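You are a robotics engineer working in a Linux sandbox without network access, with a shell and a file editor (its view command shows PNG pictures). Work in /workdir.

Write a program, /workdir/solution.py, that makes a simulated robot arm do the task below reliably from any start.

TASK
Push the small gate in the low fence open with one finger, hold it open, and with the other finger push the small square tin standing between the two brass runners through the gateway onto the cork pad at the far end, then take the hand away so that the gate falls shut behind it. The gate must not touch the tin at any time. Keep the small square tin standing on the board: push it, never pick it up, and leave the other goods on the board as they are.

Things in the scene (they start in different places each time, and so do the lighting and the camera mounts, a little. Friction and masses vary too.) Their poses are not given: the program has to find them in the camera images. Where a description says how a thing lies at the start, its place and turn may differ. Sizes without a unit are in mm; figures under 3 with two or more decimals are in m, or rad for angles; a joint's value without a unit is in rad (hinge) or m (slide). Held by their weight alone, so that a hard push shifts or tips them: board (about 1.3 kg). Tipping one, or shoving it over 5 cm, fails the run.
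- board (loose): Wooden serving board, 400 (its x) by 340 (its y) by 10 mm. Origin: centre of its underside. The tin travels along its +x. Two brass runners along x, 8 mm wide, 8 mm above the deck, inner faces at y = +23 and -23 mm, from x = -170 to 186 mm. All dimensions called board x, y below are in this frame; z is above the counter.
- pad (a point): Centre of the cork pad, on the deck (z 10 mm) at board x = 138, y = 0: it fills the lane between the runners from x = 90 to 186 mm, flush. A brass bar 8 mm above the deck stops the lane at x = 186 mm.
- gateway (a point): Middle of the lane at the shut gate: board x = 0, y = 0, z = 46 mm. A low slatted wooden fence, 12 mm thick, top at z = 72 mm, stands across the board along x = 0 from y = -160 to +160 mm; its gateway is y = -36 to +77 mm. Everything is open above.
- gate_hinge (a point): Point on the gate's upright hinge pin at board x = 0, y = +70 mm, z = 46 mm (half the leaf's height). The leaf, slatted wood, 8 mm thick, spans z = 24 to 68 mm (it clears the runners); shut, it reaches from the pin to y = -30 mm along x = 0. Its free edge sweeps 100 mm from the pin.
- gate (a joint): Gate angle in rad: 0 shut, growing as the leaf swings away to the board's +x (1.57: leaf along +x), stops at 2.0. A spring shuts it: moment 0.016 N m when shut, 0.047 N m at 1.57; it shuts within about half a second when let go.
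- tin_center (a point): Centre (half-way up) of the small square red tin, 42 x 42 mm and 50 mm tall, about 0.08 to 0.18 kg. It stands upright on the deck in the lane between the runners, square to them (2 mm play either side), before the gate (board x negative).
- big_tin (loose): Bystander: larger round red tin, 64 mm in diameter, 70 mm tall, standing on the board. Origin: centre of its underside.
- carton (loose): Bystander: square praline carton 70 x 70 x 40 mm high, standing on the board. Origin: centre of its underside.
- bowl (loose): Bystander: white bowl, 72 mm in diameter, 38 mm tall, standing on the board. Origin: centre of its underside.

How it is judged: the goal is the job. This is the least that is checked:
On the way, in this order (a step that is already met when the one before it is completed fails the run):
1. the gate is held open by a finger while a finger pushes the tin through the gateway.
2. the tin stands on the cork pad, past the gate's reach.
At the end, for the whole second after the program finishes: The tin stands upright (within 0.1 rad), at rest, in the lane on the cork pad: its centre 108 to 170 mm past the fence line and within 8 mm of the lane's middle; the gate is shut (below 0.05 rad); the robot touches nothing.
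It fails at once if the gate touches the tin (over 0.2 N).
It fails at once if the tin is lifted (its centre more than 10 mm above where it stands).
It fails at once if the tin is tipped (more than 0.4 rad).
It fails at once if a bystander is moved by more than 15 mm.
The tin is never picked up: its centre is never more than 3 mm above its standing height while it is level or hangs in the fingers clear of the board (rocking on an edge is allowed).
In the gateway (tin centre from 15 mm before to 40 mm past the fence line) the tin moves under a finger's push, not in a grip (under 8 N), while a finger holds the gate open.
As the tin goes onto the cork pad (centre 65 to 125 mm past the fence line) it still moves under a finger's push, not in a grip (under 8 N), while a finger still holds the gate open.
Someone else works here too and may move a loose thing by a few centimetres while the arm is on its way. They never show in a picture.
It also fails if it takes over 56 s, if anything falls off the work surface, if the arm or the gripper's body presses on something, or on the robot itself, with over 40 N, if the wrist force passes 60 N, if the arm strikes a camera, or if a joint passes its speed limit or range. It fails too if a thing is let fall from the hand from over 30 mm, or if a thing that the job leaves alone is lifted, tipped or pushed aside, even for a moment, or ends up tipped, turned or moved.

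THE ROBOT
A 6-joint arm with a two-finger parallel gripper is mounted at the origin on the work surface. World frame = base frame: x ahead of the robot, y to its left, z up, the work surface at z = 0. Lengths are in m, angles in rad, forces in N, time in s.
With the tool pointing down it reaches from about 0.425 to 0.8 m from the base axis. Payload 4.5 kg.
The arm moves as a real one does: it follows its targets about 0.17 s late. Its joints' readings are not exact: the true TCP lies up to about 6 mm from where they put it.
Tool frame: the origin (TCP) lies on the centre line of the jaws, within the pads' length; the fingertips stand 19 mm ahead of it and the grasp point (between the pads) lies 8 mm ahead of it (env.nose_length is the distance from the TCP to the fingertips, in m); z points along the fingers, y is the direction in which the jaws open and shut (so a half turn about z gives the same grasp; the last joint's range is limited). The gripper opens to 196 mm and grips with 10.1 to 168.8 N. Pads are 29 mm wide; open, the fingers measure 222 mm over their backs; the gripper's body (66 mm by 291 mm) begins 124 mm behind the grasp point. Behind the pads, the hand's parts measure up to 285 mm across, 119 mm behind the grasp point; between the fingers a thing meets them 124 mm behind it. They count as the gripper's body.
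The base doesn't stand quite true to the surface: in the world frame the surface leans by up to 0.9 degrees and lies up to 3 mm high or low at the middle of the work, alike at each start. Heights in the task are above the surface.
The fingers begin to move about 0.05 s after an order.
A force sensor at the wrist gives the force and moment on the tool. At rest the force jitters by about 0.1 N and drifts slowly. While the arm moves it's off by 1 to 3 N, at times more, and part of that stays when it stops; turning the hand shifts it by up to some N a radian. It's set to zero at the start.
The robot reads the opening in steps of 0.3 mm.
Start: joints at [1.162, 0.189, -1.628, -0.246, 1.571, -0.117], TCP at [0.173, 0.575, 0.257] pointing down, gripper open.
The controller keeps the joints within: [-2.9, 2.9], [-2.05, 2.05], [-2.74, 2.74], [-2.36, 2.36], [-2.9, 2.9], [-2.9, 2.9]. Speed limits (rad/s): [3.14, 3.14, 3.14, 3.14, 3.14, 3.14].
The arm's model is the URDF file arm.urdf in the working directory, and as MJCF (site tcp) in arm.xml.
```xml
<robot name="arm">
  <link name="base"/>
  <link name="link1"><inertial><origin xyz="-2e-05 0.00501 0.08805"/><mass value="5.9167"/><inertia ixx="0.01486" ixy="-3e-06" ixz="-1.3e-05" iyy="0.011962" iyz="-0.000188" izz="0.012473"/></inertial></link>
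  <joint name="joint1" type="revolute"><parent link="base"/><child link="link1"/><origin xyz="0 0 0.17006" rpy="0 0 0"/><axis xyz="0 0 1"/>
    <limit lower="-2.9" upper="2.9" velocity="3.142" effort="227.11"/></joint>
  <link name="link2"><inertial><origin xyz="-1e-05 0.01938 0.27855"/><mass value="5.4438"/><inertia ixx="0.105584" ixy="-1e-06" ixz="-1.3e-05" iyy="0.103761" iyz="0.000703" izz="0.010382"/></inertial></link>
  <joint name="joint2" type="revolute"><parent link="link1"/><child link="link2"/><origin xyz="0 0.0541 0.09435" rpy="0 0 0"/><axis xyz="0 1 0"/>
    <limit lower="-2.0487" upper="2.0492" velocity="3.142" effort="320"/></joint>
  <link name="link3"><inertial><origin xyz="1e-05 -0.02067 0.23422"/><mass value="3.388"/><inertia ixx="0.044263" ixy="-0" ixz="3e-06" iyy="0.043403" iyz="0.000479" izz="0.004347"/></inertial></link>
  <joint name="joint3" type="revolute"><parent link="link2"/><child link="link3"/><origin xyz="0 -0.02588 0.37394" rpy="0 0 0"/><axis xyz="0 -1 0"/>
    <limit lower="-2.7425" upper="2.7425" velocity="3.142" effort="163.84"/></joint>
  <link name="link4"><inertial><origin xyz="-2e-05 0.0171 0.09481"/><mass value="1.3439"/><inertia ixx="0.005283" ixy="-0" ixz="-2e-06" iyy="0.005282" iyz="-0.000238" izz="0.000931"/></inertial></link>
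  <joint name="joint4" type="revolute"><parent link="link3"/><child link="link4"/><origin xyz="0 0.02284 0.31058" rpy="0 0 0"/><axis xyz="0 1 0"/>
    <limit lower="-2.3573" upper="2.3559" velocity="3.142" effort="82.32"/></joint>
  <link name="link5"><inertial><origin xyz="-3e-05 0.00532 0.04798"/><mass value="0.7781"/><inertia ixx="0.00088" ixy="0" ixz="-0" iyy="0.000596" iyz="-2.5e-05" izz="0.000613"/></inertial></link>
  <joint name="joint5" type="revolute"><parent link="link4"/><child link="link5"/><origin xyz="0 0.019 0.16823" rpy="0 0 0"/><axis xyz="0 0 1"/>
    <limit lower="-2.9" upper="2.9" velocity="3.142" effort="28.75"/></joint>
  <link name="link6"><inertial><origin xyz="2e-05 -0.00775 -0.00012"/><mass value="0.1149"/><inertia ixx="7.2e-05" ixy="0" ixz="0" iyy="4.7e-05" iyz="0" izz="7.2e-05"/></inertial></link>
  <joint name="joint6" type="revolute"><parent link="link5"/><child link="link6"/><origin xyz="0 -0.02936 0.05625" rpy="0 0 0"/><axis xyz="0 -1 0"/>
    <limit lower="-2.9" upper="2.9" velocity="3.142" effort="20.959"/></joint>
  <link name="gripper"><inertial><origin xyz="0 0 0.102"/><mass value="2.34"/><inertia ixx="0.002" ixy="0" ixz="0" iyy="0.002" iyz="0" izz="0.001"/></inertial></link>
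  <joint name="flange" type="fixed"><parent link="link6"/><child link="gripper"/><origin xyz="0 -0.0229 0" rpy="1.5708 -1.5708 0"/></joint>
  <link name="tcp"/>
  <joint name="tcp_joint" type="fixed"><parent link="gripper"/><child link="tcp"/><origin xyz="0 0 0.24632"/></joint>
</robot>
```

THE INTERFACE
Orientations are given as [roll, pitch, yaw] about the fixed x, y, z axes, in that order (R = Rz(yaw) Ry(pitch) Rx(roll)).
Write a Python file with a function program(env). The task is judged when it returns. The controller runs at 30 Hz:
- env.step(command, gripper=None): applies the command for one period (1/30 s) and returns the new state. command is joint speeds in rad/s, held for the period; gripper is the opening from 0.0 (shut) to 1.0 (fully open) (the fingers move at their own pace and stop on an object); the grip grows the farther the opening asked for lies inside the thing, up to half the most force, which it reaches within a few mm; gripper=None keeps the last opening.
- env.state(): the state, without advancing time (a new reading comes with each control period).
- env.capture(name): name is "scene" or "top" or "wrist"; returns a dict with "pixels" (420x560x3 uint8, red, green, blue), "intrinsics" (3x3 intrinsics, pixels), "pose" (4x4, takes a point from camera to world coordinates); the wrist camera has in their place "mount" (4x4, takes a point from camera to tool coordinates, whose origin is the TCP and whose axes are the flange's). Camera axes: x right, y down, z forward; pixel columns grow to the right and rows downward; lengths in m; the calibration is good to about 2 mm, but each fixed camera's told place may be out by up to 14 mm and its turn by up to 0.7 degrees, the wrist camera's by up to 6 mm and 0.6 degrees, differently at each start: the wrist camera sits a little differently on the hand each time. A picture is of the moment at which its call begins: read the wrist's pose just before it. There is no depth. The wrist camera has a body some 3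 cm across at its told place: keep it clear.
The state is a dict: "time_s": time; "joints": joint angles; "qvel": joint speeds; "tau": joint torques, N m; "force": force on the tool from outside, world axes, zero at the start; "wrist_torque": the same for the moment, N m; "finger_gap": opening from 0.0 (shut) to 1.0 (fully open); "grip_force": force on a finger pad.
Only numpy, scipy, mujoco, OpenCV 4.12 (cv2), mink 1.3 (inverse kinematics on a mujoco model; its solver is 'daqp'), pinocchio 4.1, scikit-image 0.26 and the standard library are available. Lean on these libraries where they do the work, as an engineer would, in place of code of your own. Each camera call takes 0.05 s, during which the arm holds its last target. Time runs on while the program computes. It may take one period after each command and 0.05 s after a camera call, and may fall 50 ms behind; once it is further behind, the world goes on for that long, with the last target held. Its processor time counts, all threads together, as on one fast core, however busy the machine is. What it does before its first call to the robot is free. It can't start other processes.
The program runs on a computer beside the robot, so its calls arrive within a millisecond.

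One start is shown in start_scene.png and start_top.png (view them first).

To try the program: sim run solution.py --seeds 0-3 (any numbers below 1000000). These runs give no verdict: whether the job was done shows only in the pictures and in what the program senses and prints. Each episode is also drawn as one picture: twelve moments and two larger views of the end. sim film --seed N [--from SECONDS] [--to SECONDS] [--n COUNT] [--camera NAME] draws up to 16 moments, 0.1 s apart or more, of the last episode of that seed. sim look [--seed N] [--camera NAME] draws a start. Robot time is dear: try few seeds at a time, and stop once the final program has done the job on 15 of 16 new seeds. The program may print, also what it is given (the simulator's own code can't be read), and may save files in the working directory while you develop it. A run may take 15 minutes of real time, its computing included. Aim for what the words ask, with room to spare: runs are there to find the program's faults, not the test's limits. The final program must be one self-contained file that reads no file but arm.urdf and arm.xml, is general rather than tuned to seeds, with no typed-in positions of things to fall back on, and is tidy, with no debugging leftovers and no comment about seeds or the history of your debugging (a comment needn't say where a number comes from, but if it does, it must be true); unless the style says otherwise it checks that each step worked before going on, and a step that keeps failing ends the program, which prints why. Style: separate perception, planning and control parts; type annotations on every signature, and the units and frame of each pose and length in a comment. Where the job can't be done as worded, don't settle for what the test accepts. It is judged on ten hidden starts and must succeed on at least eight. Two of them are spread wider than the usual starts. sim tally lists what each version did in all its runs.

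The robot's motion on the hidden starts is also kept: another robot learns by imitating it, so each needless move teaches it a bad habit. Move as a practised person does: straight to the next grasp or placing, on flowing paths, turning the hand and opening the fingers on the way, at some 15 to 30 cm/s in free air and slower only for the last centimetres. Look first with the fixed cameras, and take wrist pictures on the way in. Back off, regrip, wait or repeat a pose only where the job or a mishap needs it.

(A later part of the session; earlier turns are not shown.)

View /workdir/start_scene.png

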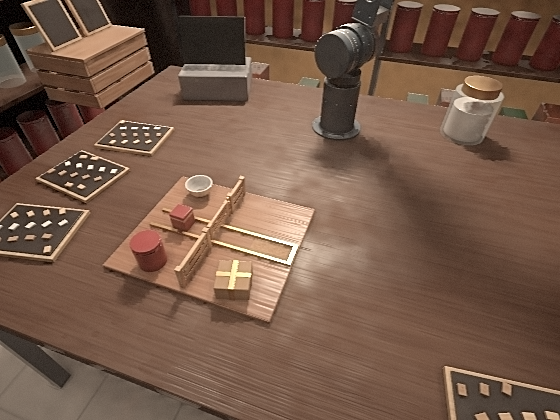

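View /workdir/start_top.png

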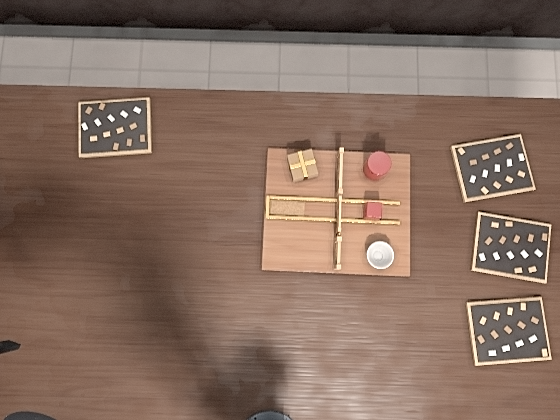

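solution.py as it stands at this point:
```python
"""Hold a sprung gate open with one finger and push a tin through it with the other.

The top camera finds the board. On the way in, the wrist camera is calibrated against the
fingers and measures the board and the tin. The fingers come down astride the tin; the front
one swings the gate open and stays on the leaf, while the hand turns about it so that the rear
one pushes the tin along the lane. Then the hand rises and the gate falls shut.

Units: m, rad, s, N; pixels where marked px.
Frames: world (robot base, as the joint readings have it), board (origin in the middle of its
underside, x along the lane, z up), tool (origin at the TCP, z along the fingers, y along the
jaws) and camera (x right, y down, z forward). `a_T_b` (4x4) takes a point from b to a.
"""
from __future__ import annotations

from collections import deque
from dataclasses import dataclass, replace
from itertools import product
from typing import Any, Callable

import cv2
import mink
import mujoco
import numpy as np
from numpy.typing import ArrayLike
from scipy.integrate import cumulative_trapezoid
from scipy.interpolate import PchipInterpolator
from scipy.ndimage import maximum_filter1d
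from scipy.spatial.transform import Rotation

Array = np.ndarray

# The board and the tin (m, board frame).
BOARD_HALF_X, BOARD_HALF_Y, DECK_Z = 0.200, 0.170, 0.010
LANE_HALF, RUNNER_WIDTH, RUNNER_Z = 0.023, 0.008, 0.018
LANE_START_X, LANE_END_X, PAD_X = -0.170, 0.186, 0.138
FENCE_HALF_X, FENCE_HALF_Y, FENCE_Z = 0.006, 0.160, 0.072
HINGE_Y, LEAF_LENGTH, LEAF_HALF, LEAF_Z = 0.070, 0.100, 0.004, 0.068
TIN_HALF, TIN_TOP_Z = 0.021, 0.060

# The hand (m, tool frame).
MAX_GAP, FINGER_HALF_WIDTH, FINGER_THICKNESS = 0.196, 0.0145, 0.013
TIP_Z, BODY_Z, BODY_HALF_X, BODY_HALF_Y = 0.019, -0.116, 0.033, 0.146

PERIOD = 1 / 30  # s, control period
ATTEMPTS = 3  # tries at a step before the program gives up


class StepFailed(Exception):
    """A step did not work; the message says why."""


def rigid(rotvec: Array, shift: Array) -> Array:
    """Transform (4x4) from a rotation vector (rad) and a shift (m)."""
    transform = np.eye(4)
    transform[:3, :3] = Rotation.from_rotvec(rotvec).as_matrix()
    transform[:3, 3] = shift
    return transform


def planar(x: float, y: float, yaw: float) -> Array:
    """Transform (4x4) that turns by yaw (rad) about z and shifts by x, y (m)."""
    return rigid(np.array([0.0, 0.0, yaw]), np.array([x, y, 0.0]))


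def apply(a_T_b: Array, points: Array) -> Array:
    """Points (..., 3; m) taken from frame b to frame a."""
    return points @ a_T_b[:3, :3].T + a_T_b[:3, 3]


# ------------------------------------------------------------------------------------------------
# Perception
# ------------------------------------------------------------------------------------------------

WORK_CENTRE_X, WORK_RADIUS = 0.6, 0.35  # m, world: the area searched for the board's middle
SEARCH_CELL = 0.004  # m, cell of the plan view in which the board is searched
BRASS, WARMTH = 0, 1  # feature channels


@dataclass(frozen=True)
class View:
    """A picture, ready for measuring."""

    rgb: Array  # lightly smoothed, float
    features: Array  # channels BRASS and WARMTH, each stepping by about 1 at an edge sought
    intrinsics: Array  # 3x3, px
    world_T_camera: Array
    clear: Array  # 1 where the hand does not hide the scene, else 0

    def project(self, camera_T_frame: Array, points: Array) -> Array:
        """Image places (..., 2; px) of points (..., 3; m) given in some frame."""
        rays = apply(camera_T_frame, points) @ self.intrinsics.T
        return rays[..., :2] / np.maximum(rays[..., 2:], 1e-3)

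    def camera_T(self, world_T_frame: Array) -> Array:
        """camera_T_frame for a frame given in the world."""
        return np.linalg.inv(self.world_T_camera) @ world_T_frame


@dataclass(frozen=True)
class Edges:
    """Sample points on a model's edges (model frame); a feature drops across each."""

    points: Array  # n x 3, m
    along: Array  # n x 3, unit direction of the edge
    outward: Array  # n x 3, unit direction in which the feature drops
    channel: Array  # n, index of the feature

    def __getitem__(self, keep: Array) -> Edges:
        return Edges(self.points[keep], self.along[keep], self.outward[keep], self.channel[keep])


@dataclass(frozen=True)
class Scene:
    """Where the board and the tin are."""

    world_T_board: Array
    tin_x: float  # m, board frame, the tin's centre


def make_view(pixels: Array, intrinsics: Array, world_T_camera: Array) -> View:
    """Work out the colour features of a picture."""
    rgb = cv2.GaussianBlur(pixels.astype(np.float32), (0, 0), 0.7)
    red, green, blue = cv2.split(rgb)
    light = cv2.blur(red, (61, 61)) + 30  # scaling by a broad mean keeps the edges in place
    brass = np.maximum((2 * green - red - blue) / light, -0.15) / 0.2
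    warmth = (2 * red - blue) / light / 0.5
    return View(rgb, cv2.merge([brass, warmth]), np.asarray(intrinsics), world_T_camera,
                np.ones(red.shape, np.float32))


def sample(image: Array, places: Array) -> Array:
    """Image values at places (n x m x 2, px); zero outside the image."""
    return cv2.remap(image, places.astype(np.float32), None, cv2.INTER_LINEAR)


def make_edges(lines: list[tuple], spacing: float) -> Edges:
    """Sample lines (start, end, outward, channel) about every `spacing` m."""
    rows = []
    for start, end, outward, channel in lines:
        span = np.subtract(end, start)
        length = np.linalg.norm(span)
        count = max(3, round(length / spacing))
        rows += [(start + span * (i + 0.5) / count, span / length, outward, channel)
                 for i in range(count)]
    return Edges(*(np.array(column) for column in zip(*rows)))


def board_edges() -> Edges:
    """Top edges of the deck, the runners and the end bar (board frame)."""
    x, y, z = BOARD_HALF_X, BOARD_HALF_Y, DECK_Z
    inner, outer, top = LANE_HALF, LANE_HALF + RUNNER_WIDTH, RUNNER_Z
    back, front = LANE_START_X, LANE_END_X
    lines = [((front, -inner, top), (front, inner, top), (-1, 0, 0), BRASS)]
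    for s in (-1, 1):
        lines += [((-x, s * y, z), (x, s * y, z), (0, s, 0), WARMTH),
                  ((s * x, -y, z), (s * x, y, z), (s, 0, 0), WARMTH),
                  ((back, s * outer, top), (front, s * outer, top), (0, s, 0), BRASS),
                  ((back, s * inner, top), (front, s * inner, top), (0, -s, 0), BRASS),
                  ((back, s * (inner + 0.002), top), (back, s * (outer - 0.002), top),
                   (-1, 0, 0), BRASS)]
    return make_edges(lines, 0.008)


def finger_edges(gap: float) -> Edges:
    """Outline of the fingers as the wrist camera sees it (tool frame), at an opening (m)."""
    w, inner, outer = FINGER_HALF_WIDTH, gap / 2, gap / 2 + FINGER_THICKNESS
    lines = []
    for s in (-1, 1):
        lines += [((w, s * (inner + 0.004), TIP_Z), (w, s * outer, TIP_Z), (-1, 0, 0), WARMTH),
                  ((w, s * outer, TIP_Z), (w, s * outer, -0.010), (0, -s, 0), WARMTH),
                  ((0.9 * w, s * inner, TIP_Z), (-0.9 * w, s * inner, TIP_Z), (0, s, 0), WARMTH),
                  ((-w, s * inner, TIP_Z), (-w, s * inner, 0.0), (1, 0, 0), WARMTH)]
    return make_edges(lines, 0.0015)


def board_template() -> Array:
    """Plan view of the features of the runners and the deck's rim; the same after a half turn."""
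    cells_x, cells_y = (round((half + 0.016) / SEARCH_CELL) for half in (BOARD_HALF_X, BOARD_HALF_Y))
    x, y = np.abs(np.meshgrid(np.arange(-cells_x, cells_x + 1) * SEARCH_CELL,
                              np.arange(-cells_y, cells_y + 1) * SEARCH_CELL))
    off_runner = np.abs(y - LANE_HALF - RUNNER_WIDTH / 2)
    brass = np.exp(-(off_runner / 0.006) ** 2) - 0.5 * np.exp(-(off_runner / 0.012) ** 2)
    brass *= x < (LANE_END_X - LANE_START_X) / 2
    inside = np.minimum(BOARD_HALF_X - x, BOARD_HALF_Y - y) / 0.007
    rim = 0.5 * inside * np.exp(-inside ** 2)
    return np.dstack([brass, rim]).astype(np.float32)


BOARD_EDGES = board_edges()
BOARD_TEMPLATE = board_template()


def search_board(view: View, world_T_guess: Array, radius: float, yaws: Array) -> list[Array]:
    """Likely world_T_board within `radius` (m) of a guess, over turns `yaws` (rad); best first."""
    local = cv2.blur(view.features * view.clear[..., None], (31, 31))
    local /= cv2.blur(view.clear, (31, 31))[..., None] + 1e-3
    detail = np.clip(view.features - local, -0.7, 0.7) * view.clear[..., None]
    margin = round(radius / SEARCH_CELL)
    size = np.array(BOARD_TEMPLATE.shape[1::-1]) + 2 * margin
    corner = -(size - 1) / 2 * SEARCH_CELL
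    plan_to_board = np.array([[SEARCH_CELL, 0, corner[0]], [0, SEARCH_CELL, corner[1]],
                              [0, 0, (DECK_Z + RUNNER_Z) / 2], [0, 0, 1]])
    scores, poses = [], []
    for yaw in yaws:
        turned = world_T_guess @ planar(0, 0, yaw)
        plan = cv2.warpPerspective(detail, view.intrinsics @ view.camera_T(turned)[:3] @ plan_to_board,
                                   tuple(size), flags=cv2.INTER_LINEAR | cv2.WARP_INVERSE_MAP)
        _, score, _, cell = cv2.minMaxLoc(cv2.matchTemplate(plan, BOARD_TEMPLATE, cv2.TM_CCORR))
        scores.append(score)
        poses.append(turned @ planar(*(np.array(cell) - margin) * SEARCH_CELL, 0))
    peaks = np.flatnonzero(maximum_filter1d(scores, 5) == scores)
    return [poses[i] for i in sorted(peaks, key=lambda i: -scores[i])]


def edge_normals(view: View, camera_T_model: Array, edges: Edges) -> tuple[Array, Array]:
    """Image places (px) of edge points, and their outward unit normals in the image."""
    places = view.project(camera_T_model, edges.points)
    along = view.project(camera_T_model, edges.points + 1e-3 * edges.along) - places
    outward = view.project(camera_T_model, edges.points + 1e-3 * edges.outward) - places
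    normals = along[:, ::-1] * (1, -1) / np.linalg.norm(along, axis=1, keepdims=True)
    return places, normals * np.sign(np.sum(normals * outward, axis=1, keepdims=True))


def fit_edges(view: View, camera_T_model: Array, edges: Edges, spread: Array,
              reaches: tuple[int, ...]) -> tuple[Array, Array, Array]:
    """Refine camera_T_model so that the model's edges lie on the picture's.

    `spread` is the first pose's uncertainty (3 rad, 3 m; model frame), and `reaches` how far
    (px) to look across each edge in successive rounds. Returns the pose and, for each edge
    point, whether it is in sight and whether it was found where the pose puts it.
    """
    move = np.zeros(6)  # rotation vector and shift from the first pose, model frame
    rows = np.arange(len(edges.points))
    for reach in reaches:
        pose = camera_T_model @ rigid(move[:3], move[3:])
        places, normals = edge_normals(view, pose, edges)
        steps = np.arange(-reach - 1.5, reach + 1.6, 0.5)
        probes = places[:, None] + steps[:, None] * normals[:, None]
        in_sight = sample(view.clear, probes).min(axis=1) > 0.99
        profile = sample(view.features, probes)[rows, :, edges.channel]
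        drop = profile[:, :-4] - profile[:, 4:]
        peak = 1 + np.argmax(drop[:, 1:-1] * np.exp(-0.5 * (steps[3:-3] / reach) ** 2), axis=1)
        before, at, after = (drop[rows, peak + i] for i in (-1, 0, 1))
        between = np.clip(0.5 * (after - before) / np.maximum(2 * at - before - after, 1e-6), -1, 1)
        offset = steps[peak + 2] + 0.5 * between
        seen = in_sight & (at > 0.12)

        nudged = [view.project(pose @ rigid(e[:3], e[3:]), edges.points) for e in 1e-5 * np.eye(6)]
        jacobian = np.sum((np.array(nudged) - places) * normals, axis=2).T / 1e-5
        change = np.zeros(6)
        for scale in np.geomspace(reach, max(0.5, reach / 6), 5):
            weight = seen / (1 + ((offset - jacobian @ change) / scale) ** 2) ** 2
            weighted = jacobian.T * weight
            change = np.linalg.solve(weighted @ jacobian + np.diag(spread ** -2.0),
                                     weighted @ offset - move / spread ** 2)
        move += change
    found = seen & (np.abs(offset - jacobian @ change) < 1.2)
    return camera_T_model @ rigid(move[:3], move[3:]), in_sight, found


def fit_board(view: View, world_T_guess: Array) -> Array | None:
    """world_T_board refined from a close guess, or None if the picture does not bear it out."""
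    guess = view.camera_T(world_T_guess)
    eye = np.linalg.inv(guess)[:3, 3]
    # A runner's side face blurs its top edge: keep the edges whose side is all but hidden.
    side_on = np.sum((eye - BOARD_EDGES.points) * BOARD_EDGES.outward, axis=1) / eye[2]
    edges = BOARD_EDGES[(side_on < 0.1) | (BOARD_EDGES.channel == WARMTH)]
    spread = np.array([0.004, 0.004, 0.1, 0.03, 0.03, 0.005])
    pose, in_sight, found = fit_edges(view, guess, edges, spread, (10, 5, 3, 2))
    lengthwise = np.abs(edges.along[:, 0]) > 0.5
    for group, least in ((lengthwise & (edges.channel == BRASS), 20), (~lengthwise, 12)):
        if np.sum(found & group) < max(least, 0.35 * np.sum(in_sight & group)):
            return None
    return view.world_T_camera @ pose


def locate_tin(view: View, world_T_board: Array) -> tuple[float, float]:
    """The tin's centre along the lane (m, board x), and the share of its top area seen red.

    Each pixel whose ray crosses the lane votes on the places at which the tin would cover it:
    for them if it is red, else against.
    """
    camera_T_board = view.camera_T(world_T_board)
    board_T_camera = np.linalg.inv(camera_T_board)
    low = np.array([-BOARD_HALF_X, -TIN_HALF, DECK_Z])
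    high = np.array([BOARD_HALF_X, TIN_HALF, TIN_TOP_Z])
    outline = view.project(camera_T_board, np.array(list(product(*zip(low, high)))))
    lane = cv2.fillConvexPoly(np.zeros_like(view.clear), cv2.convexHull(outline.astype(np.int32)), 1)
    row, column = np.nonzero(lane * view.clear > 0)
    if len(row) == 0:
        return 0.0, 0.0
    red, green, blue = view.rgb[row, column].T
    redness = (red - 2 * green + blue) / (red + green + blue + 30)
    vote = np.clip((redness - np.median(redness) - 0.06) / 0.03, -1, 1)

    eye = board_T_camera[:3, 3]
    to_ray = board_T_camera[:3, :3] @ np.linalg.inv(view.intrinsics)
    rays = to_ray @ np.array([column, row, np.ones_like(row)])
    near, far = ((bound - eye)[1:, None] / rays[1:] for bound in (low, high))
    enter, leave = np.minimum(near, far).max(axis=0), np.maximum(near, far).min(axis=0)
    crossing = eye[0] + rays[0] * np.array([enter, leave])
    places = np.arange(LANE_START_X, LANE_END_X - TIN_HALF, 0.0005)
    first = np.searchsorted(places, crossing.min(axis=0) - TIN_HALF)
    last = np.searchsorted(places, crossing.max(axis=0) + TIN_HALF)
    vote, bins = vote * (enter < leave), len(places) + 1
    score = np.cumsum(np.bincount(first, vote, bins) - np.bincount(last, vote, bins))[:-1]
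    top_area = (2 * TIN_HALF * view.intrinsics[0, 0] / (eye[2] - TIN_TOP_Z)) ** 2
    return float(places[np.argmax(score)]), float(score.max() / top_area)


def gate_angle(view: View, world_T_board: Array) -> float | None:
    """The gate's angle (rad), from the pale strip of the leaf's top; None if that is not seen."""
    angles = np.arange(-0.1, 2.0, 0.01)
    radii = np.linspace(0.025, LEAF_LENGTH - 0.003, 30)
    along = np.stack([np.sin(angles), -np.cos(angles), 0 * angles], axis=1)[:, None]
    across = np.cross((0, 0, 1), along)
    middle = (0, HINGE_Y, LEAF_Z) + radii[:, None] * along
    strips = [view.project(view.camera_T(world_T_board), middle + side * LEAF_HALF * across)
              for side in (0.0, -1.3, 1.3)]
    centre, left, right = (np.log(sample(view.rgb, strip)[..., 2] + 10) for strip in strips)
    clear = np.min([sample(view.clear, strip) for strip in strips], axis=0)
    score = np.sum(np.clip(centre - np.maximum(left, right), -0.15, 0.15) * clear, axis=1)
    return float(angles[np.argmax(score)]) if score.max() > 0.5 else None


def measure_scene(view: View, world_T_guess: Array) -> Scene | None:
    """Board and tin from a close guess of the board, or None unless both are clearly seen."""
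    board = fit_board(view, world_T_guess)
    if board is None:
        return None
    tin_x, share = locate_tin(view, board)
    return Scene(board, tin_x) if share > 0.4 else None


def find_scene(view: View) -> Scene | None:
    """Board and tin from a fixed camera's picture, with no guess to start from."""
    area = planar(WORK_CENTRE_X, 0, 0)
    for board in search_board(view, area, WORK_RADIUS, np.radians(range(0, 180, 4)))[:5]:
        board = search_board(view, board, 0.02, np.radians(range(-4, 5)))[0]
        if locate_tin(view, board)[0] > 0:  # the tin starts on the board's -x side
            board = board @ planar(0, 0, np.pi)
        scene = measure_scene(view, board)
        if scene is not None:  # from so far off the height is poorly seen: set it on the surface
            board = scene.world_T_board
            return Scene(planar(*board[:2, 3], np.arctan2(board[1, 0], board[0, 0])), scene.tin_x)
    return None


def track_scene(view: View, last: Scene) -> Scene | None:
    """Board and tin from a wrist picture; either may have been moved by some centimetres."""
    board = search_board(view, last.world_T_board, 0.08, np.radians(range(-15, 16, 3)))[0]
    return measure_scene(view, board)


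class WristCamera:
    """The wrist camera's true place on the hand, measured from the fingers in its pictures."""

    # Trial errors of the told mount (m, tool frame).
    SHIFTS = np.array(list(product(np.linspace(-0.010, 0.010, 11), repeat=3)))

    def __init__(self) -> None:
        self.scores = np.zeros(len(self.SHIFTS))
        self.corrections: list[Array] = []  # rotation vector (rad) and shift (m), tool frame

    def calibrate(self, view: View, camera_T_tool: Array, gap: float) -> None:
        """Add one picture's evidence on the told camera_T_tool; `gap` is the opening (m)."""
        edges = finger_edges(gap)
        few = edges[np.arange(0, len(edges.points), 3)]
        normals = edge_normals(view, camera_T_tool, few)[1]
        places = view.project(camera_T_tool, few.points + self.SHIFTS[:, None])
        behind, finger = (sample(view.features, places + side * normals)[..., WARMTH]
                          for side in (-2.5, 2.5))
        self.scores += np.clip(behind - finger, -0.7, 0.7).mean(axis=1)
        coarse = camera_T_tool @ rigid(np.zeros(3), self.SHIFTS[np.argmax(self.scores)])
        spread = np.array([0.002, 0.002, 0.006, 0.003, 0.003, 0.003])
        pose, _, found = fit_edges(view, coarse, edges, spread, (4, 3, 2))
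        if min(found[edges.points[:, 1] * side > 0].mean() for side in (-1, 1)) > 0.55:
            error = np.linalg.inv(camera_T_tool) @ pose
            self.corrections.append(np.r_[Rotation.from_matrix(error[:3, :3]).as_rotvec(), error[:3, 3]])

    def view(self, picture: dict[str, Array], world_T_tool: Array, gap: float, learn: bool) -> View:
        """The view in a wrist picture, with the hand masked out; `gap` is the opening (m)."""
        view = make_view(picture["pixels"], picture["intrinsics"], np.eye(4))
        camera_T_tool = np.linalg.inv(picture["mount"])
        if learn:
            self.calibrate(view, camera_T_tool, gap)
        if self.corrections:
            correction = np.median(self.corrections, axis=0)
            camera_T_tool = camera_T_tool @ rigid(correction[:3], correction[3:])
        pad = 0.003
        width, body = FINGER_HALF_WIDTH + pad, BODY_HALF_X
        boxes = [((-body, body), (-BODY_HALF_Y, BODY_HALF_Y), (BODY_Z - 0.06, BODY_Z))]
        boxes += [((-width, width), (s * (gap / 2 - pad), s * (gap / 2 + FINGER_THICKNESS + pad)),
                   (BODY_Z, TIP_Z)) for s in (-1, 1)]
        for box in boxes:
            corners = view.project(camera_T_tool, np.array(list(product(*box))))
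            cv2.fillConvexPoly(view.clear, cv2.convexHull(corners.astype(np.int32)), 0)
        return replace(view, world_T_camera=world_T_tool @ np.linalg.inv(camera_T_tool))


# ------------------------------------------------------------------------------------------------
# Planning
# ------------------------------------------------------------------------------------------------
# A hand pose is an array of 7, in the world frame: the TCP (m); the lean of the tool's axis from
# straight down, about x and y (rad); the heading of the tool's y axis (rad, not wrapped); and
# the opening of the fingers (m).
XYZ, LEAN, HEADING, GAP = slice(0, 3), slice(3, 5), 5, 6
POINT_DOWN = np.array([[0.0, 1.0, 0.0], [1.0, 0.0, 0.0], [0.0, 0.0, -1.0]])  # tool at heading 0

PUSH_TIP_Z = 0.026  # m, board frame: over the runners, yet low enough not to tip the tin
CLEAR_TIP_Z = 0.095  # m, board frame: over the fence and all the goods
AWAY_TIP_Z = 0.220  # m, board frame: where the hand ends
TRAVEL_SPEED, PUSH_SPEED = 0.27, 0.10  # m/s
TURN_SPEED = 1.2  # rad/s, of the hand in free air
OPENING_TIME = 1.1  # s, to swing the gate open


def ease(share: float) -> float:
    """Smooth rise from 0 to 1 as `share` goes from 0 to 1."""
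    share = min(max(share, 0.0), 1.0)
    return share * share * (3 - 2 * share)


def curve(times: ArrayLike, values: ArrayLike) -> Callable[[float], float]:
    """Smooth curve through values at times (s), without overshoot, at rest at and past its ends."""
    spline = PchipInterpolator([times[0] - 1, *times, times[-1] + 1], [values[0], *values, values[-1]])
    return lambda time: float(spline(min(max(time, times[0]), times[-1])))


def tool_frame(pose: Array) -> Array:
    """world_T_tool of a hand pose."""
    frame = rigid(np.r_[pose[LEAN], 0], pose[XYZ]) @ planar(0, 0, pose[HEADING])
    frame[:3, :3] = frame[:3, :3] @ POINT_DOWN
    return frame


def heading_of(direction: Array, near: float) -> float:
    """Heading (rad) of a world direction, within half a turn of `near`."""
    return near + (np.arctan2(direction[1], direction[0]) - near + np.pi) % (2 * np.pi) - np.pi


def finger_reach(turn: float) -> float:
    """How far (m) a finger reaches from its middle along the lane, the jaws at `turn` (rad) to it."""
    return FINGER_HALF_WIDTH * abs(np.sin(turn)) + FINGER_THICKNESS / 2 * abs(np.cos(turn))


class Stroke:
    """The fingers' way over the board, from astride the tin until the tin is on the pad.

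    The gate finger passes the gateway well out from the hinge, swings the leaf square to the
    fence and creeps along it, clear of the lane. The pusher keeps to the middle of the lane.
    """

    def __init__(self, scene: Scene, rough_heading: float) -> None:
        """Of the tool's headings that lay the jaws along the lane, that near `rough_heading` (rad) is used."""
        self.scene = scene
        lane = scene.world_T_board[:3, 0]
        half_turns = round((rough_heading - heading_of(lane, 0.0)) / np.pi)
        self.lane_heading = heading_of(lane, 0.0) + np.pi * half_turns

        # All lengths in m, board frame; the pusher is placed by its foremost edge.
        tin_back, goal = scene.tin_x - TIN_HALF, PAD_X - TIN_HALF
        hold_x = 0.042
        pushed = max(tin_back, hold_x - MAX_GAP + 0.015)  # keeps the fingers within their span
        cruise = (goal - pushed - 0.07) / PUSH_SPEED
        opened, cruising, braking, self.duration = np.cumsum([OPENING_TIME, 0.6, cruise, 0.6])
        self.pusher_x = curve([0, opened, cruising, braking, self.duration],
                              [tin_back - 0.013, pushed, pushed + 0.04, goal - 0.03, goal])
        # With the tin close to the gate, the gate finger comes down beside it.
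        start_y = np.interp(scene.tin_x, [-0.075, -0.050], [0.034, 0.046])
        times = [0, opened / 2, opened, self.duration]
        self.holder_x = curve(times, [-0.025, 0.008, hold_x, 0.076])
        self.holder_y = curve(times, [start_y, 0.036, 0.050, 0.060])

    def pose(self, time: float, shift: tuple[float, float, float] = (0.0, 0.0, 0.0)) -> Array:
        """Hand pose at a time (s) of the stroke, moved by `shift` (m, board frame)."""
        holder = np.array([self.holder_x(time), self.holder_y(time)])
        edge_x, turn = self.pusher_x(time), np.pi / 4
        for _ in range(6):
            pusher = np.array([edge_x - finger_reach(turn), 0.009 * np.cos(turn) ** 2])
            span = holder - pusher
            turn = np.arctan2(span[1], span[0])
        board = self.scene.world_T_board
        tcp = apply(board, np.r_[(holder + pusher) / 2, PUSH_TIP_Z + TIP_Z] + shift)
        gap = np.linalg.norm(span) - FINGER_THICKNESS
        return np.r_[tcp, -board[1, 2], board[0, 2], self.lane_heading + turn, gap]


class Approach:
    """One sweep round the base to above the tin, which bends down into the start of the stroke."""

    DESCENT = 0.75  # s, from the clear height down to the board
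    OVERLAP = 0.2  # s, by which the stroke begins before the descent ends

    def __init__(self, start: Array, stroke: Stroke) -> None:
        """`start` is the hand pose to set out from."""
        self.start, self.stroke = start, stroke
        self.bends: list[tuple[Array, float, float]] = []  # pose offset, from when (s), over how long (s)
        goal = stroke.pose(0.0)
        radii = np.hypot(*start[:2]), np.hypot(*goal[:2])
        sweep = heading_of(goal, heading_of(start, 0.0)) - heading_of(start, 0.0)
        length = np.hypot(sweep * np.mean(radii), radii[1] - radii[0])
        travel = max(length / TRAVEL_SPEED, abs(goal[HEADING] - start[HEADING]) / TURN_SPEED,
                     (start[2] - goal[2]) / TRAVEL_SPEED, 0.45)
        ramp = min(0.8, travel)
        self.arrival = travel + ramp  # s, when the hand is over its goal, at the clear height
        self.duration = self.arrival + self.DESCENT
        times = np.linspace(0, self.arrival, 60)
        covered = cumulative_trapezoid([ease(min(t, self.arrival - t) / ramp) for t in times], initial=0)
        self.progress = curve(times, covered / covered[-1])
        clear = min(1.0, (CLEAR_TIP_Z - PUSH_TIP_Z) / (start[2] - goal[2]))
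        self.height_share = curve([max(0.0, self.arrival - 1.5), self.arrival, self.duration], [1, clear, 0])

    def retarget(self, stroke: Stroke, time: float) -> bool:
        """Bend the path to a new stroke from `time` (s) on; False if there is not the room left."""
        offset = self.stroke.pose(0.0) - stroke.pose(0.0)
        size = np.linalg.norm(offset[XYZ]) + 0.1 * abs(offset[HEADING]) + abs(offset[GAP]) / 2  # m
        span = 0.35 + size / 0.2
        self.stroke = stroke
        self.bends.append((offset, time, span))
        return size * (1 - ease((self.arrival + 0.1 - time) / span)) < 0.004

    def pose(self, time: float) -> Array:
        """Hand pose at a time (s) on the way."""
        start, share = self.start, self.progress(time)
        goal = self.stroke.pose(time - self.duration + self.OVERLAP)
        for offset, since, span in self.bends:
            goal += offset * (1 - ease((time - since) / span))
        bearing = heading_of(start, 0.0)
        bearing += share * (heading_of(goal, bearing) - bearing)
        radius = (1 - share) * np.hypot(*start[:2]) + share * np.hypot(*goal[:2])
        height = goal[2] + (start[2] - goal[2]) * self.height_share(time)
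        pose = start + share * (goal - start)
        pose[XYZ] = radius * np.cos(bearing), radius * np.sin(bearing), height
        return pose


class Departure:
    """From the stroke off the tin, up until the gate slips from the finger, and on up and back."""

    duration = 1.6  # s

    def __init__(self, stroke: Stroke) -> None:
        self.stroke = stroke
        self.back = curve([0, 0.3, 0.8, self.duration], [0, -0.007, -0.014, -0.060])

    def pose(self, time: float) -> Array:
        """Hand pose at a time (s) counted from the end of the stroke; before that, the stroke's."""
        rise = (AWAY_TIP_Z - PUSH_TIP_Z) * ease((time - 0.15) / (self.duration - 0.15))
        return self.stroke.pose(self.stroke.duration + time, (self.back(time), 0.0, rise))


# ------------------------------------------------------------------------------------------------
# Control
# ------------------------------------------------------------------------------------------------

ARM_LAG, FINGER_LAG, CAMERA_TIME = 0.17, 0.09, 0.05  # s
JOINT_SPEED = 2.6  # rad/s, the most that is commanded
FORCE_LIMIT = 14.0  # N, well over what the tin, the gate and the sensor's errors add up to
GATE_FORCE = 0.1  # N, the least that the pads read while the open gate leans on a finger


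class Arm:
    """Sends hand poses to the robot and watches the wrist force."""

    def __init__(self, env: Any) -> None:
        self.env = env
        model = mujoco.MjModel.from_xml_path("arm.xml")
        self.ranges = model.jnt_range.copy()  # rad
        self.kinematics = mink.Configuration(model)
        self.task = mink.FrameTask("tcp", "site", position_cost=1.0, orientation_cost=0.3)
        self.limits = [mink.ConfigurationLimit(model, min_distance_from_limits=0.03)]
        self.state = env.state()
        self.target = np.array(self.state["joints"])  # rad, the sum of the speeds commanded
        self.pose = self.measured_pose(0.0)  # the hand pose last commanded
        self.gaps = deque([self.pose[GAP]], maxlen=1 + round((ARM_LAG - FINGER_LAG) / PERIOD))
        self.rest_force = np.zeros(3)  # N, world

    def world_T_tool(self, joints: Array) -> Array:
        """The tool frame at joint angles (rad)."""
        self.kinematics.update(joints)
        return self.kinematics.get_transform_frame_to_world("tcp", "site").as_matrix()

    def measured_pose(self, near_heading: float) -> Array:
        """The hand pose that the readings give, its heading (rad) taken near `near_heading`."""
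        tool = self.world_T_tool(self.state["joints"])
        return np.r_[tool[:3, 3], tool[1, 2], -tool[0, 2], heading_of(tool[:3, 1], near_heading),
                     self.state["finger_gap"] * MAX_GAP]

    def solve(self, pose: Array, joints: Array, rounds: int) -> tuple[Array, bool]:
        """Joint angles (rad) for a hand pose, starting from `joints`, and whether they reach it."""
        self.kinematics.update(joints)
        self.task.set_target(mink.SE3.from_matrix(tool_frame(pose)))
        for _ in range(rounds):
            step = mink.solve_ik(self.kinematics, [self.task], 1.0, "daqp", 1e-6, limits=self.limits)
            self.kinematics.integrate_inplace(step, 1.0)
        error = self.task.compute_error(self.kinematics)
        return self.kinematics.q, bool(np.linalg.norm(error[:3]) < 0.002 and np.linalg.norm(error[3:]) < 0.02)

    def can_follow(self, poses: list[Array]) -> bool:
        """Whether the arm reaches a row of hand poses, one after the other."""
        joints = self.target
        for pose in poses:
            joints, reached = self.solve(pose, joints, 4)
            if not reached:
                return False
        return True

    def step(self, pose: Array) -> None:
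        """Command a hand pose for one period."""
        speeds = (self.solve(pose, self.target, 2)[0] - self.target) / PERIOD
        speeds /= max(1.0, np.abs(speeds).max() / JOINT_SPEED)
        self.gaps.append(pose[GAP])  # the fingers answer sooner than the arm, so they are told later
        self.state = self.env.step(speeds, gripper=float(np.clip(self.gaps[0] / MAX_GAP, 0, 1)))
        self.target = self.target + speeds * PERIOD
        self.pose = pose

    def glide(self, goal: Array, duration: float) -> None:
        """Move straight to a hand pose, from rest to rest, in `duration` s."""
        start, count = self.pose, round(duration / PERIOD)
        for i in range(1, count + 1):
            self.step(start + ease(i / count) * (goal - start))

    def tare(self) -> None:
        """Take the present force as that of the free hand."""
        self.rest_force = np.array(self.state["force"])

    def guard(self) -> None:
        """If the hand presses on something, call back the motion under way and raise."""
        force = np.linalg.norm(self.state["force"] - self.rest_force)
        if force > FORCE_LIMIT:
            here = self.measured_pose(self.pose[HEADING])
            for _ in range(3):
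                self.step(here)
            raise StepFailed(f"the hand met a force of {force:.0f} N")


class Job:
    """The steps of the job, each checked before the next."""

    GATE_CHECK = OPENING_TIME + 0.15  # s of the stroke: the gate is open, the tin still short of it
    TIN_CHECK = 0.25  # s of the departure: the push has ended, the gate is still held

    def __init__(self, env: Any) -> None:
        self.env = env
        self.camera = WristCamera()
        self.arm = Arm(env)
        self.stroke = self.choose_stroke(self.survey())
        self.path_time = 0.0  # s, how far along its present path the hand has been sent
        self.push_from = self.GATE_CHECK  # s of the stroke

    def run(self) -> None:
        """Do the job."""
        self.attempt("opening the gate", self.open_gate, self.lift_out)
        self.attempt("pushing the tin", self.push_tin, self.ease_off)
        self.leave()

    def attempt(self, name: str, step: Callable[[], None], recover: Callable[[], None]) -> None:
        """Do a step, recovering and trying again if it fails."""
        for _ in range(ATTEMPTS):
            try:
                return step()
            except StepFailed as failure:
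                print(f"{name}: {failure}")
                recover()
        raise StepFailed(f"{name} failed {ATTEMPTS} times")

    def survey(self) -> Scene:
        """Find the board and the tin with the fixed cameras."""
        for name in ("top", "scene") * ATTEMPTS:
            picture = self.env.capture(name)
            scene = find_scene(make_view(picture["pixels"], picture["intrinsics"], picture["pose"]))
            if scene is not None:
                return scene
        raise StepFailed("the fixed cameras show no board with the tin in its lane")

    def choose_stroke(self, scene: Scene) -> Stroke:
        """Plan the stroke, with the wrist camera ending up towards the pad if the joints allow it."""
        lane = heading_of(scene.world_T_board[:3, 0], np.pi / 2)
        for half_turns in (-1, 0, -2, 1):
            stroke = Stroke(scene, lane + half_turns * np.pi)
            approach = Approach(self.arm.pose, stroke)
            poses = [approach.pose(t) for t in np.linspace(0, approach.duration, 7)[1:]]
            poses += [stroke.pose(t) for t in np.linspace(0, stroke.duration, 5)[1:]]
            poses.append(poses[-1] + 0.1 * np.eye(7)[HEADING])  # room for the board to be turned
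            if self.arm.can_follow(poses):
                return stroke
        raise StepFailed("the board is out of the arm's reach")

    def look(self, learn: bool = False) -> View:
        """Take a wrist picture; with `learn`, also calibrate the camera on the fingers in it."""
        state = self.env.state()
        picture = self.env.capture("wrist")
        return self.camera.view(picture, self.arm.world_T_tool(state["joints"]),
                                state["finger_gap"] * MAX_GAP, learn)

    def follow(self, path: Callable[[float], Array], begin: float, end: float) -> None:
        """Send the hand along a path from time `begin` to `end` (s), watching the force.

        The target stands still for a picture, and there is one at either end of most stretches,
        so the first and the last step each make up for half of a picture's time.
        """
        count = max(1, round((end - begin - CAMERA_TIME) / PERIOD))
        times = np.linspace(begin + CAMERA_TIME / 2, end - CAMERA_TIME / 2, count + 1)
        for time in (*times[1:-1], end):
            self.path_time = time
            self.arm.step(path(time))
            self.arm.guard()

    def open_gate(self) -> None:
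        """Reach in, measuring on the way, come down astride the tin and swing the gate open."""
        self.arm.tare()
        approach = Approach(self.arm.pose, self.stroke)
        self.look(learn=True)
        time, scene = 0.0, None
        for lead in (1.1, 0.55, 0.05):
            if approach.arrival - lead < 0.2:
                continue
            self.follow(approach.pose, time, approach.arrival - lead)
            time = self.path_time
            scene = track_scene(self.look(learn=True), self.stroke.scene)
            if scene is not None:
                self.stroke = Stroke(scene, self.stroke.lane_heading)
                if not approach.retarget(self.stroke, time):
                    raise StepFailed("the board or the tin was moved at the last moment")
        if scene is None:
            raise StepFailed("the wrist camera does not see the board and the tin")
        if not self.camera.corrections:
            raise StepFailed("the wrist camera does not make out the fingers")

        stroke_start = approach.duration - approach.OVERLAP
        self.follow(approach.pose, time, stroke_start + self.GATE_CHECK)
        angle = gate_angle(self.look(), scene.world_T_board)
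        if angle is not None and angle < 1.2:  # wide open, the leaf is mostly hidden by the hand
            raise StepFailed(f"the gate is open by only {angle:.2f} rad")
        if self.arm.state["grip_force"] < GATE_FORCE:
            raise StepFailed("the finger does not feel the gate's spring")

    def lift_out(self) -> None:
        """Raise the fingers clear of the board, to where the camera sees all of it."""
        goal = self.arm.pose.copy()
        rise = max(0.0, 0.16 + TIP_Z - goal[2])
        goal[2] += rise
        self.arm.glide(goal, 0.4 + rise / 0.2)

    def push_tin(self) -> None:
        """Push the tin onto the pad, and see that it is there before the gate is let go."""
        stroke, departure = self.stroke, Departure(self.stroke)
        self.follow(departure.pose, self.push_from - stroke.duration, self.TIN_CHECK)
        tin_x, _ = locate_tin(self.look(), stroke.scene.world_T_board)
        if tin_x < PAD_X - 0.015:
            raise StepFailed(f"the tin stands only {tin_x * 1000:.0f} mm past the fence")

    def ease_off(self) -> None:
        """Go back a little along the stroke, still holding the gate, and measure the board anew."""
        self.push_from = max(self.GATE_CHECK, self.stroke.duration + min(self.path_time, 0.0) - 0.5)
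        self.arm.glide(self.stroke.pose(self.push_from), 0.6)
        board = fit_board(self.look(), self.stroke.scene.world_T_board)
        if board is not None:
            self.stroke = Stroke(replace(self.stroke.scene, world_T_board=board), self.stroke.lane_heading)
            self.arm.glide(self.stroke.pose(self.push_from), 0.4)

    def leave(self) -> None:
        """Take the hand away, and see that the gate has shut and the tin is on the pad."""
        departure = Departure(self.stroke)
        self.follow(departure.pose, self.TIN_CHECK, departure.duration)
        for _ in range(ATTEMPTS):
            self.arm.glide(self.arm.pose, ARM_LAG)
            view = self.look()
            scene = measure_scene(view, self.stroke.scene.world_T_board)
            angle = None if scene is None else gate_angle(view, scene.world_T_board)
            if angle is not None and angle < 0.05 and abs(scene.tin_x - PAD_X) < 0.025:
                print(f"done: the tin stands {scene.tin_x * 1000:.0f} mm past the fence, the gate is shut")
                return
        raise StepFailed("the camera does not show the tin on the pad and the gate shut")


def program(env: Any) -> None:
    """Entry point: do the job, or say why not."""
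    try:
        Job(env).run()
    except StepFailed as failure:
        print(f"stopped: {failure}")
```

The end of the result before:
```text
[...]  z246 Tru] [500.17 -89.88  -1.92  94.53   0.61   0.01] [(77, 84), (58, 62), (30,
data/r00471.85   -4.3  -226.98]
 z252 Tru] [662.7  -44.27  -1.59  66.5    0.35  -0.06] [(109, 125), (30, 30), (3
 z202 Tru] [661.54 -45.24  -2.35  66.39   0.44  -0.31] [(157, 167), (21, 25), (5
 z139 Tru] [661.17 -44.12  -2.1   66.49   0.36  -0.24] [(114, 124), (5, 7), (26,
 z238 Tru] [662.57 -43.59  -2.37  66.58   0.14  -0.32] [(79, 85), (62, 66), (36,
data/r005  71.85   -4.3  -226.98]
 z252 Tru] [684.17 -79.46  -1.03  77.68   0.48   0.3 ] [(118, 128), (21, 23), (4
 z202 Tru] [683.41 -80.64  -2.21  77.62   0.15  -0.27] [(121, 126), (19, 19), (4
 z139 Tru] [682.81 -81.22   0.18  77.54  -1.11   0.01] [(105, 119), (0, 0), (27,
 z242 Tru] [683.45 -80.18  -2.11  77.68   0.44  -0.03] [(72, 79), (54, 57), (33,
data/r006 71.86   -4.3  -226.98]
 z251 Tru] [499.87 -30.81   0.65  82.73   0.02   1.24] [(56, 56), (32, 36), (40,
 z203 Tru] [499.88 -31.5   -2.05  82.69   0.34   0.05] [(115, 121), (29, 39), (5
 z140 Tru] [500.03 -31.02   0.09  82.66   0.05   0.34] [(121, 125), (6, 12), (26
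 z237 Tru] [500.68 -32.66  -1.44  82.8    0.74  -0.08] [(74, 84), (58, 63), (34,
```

```bash
cd /workdir; python - <<'E'
s=open('solution.py').read()
def rep(a,b):
    global s
    assert s.count(a)==1,a
    s=s.replace(a,b)
rep('''    tin_x: float  # m, board frame, the tin's centre
''','''    tin_x: float  # m, board frame, the tin's centre
    tin_seen: bool = True  # whether the latest picture showed the tin
    height_known: bool = False  # whether a wrist picture has measured the board's height
''')
rep('''def fit_board(view: View, world_T_guess: Array) -> Array | None:
    """world_T_board refined from a close guess, or None if the picture does not bear it out."""''','''def fit_board(view: View, world_T_guess: Array, height_known: bool) -> Array | None:
    """world_T_board refined from a close guess, or None if the picture does not bear it out."""''')
rep('''    spread = np.array([0.004, 0.004, 0.1, 0.03, 0.03, 0.005])
''','''    # From close by too little of the rim is in view to improve on a height measured before.
    keep_height = height_known and eye[2] < WIDE_VIEW_Z
    spread = np.array([0.004, 0.004, 0.1, 0.03, 0.03, 0.0004 if keep_height else 0.005])
''')
rep("BRASS, WARMTH = 0, 1","WIDE_VIEW_Z = 0.40  # m, board frame: from above this the wrist camera sees the board's length\nBRASS, WARMTH = 0, 1")
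a=s.index('def measure_scene'); b=s.index('class WristCamera')
s=s[:a]+'''def find_scene(view: View) -> Scene | None:
    """Board and tin from a fixed camera's picture, with no guess to start from."""
    area = planar(WORK_CENTRE_X, 0, 0)
    for guess in search_board(view, area, WORK_RADIUS, np.radians(range(0, 180, 4)))[:5]:
        guess = search_board(view, guess, 0.02, np.radians(range(-4, 5)))[0]
        if locate_tin(view, guess)[0] > 0:  # the tin starts on the board's -x side
            guess = guess @ planar(0, 0, np.pi)
        board = fit_board(view, guess, height_known=False)
        if board is None:
            continue
        tin_x, seen = locate_tin(view, board)
        if seen:  # from so far off the height is poorly seen: the board is set on the surface
            return Scene(planar(*board[:2, 3], np.arctan2(board[1, 0], board[0, 0])), tin_x)
    return None


def track_scene(view: View, last: Scene) -> Scene | None:
    """Board and tin from a wrist picture; either may have been moved by some centimetres."""
    guess = search_board(view, last.world_T_board, 0.08, np.radians(range(-15, 16, 3)))[0]
    board = fit_board(view, guess, last.height_known)
    if board is None:
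        return None
    tin_x, seen = locate_tin(view, board)
    return Scene(board, tin_x if seen else last.tin_x, seen, height_known=True)


'''+s[b:]
rep('''-> tuple[float, float]:
    """The tin's centre along the lane (m, board x), and the share of its top area seen red.''','''-> tuple[float, bool]:
    """The tin's centre along the lane (m, board x), and whether a good part of it is seen.''')
rep("return 0.0, 0.0\n","return 0.0, False\n")
rep("float(score.max() / top_area)","bool(score.max() > 0.35 * top_area)")
a=s.index('    def open_gate'); b=s.index('        if angle is not None and angle < 1.2')
s=s[:a]+'''    def close_in(self) -> Approach | None:
        """Bring the hand over the tin, steering by wrist pictures taken on the way.

        Returns the approach, still under way, or None if things have moved too late to follow.
        """
        approach = Approach(self.arm.pose, self.stroke)
        self.path_time, scene = 0.0, None
        for time in approach.arrival - np.array(self.LOOK_LEADS):
            if time < 0.2:
                continue
            self.follow(approach.pose, self.path_time, time)
            scene = track_scene(self.look(learn=True), self.stroke.scene)
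            if scene is not None:
                self.stroke = Stroke(scene, self.stroke.lane_heading)
                if not approach.retarget(self.stroke, time):
                    return None
        if scene is None or not scene.tin_seen:
            raise StepFailed("the wrist camera does not see the board and the tin")
        if not self.camera.corrections:
            raise StepFailed("the wrist camera does not make out the fingers")
        if scene.tin_x > NEAREST_TIN_X:
            raise StepFailed("the tin stands too close to the gate for a finger to open it")
        return approach

    def open_gate(self) -> None:
        """Reach in, come down astride the tin and swing the gate open."""
        self.arm.tare()
        self.look(learn=True)
        approach = self.close_in() or self.close_in()
        if approach is None:
            raise StepFailed("the board or the tin keeps moving")
        self.follow(approach.pose, self.path_time, approach.duration - approach.OVERLAP + self.GATE_CHECK)
        angle = gate_angle(self.look(), self.stroke.scene.world_T_board)
'''+s[b:]
rep("    GATE_CHECK = OPENING","    LOOK_LEADS = (1.1, 0.55, 0.05)  # s before the hand is over the tin, for the wrist pictures\n    GATE_CHECK = OPENING")
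rep("OPENING_TIME = 1.1","NEAREST_TIN_X = -0.032  # m, board frame: any nearer, the gate finger has no room\nOPENING_TIME = 1.1")
rep("fit_board(self.look(), self.stroke.scene.world_T_board)","fit_board(self.look(), self.stroke.scene.world_T_board, height_known=True)")
rep('''            scene = measure_scene(view, self.stroke.scene.world_T_board)
            angle = None if scene is None else gate_angle(view, scene.world_T_board)
''','''            scene = track_scene(view, self.stroke.scene)
            angle = gate_angle(view, scene.world_T_board) if scene and scene.tin_seen else None
''')
open('solution.py','w').write(s)
E
cat > dev/touch.txt <<'E'

def program(env):
    j=Job(env); a=j.arm; j.look(True); ap=j.close_in(); j.follow(ap.pose,j.path_time,ap.duration-.2)
    def touch(t,name):
        p=j.stroke.pose(t); a.glide(p,.4); a.glide(p,.5); f0=a.state['force'].copy(); B=np.linalg.inv(j.stroke.scene.world_T_board); hist=[]
        for i in range(150):
            a.step(j.stroke.pose(t,(0,0,-i*.0002))); z=apply(B,a.world_T_tool(a.state['joints'])[:3,3])[2]-TIP_Z; df=a.state['force'][2]-f0[2]; hist.append((round(float(z*1e3),1),round(float(df),1)))
            if df>4: break
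        print(name,hist[-6:]); a.step(j.stroke.pose(t,(0,0,-i*.0002+.002))); a.glide(p,.5)
    touch(0.,'runner(18)')
    j.follow(j.stroke.pose,0,j.stroke.duration); touch(j.stroke.duration-.001,'deck(10)')
E
cat solution.py dev/touch.txt > dev/touch.py; sim run dev/touch.py --seeds 3-4
```

```text
seed 3: ran (16.26 s, 0.24 s of it while the program computed)
  peaks (forces smoothed over 0.04 s; joint_speed as a share of its limit): {'wrist_N': 20.78, 'joint_speed': 0.37}
  printed:
    runner(18) [(24.0, 0.6), (23.8, 0.5), (23.6, 0.3), (23.4, 0.3), (23.2, 0.6), (23.1, 9.9)]
    deck(10) [(15.7, 0.7), (15.5, 0.7), (15.3, 0.7), (15.1, 0.8), (14.9, 0.9), (14.8, 4.3)]
seed 4: ran (15.92 s, 0.24 s of it while the program computed)
  peaks (forces smoothed over 0.04 s; joint_speed as a share of its limit): {'wrist_N': 15.75, 'joint_speed': 0.39}
  printed:
    runner(18) [(24.0, 0.3), (23.8, 0.2), (23.6, 0.3), (23.4, 0.3), (23.2, 0.8), (23.1, 8.2)]
    deck(10) [(15.8, 0.5), (15.6, 0.5), (15.4, 0.5), (15.2, 0.7), (15.0, 0.5), (14.9, 7.7)]
seed 3 drawn, picture: /workdir/pics/film_10_3.png
seed 4 drawn, picture: /workdir/pics/film_10_4.png
2 run
```

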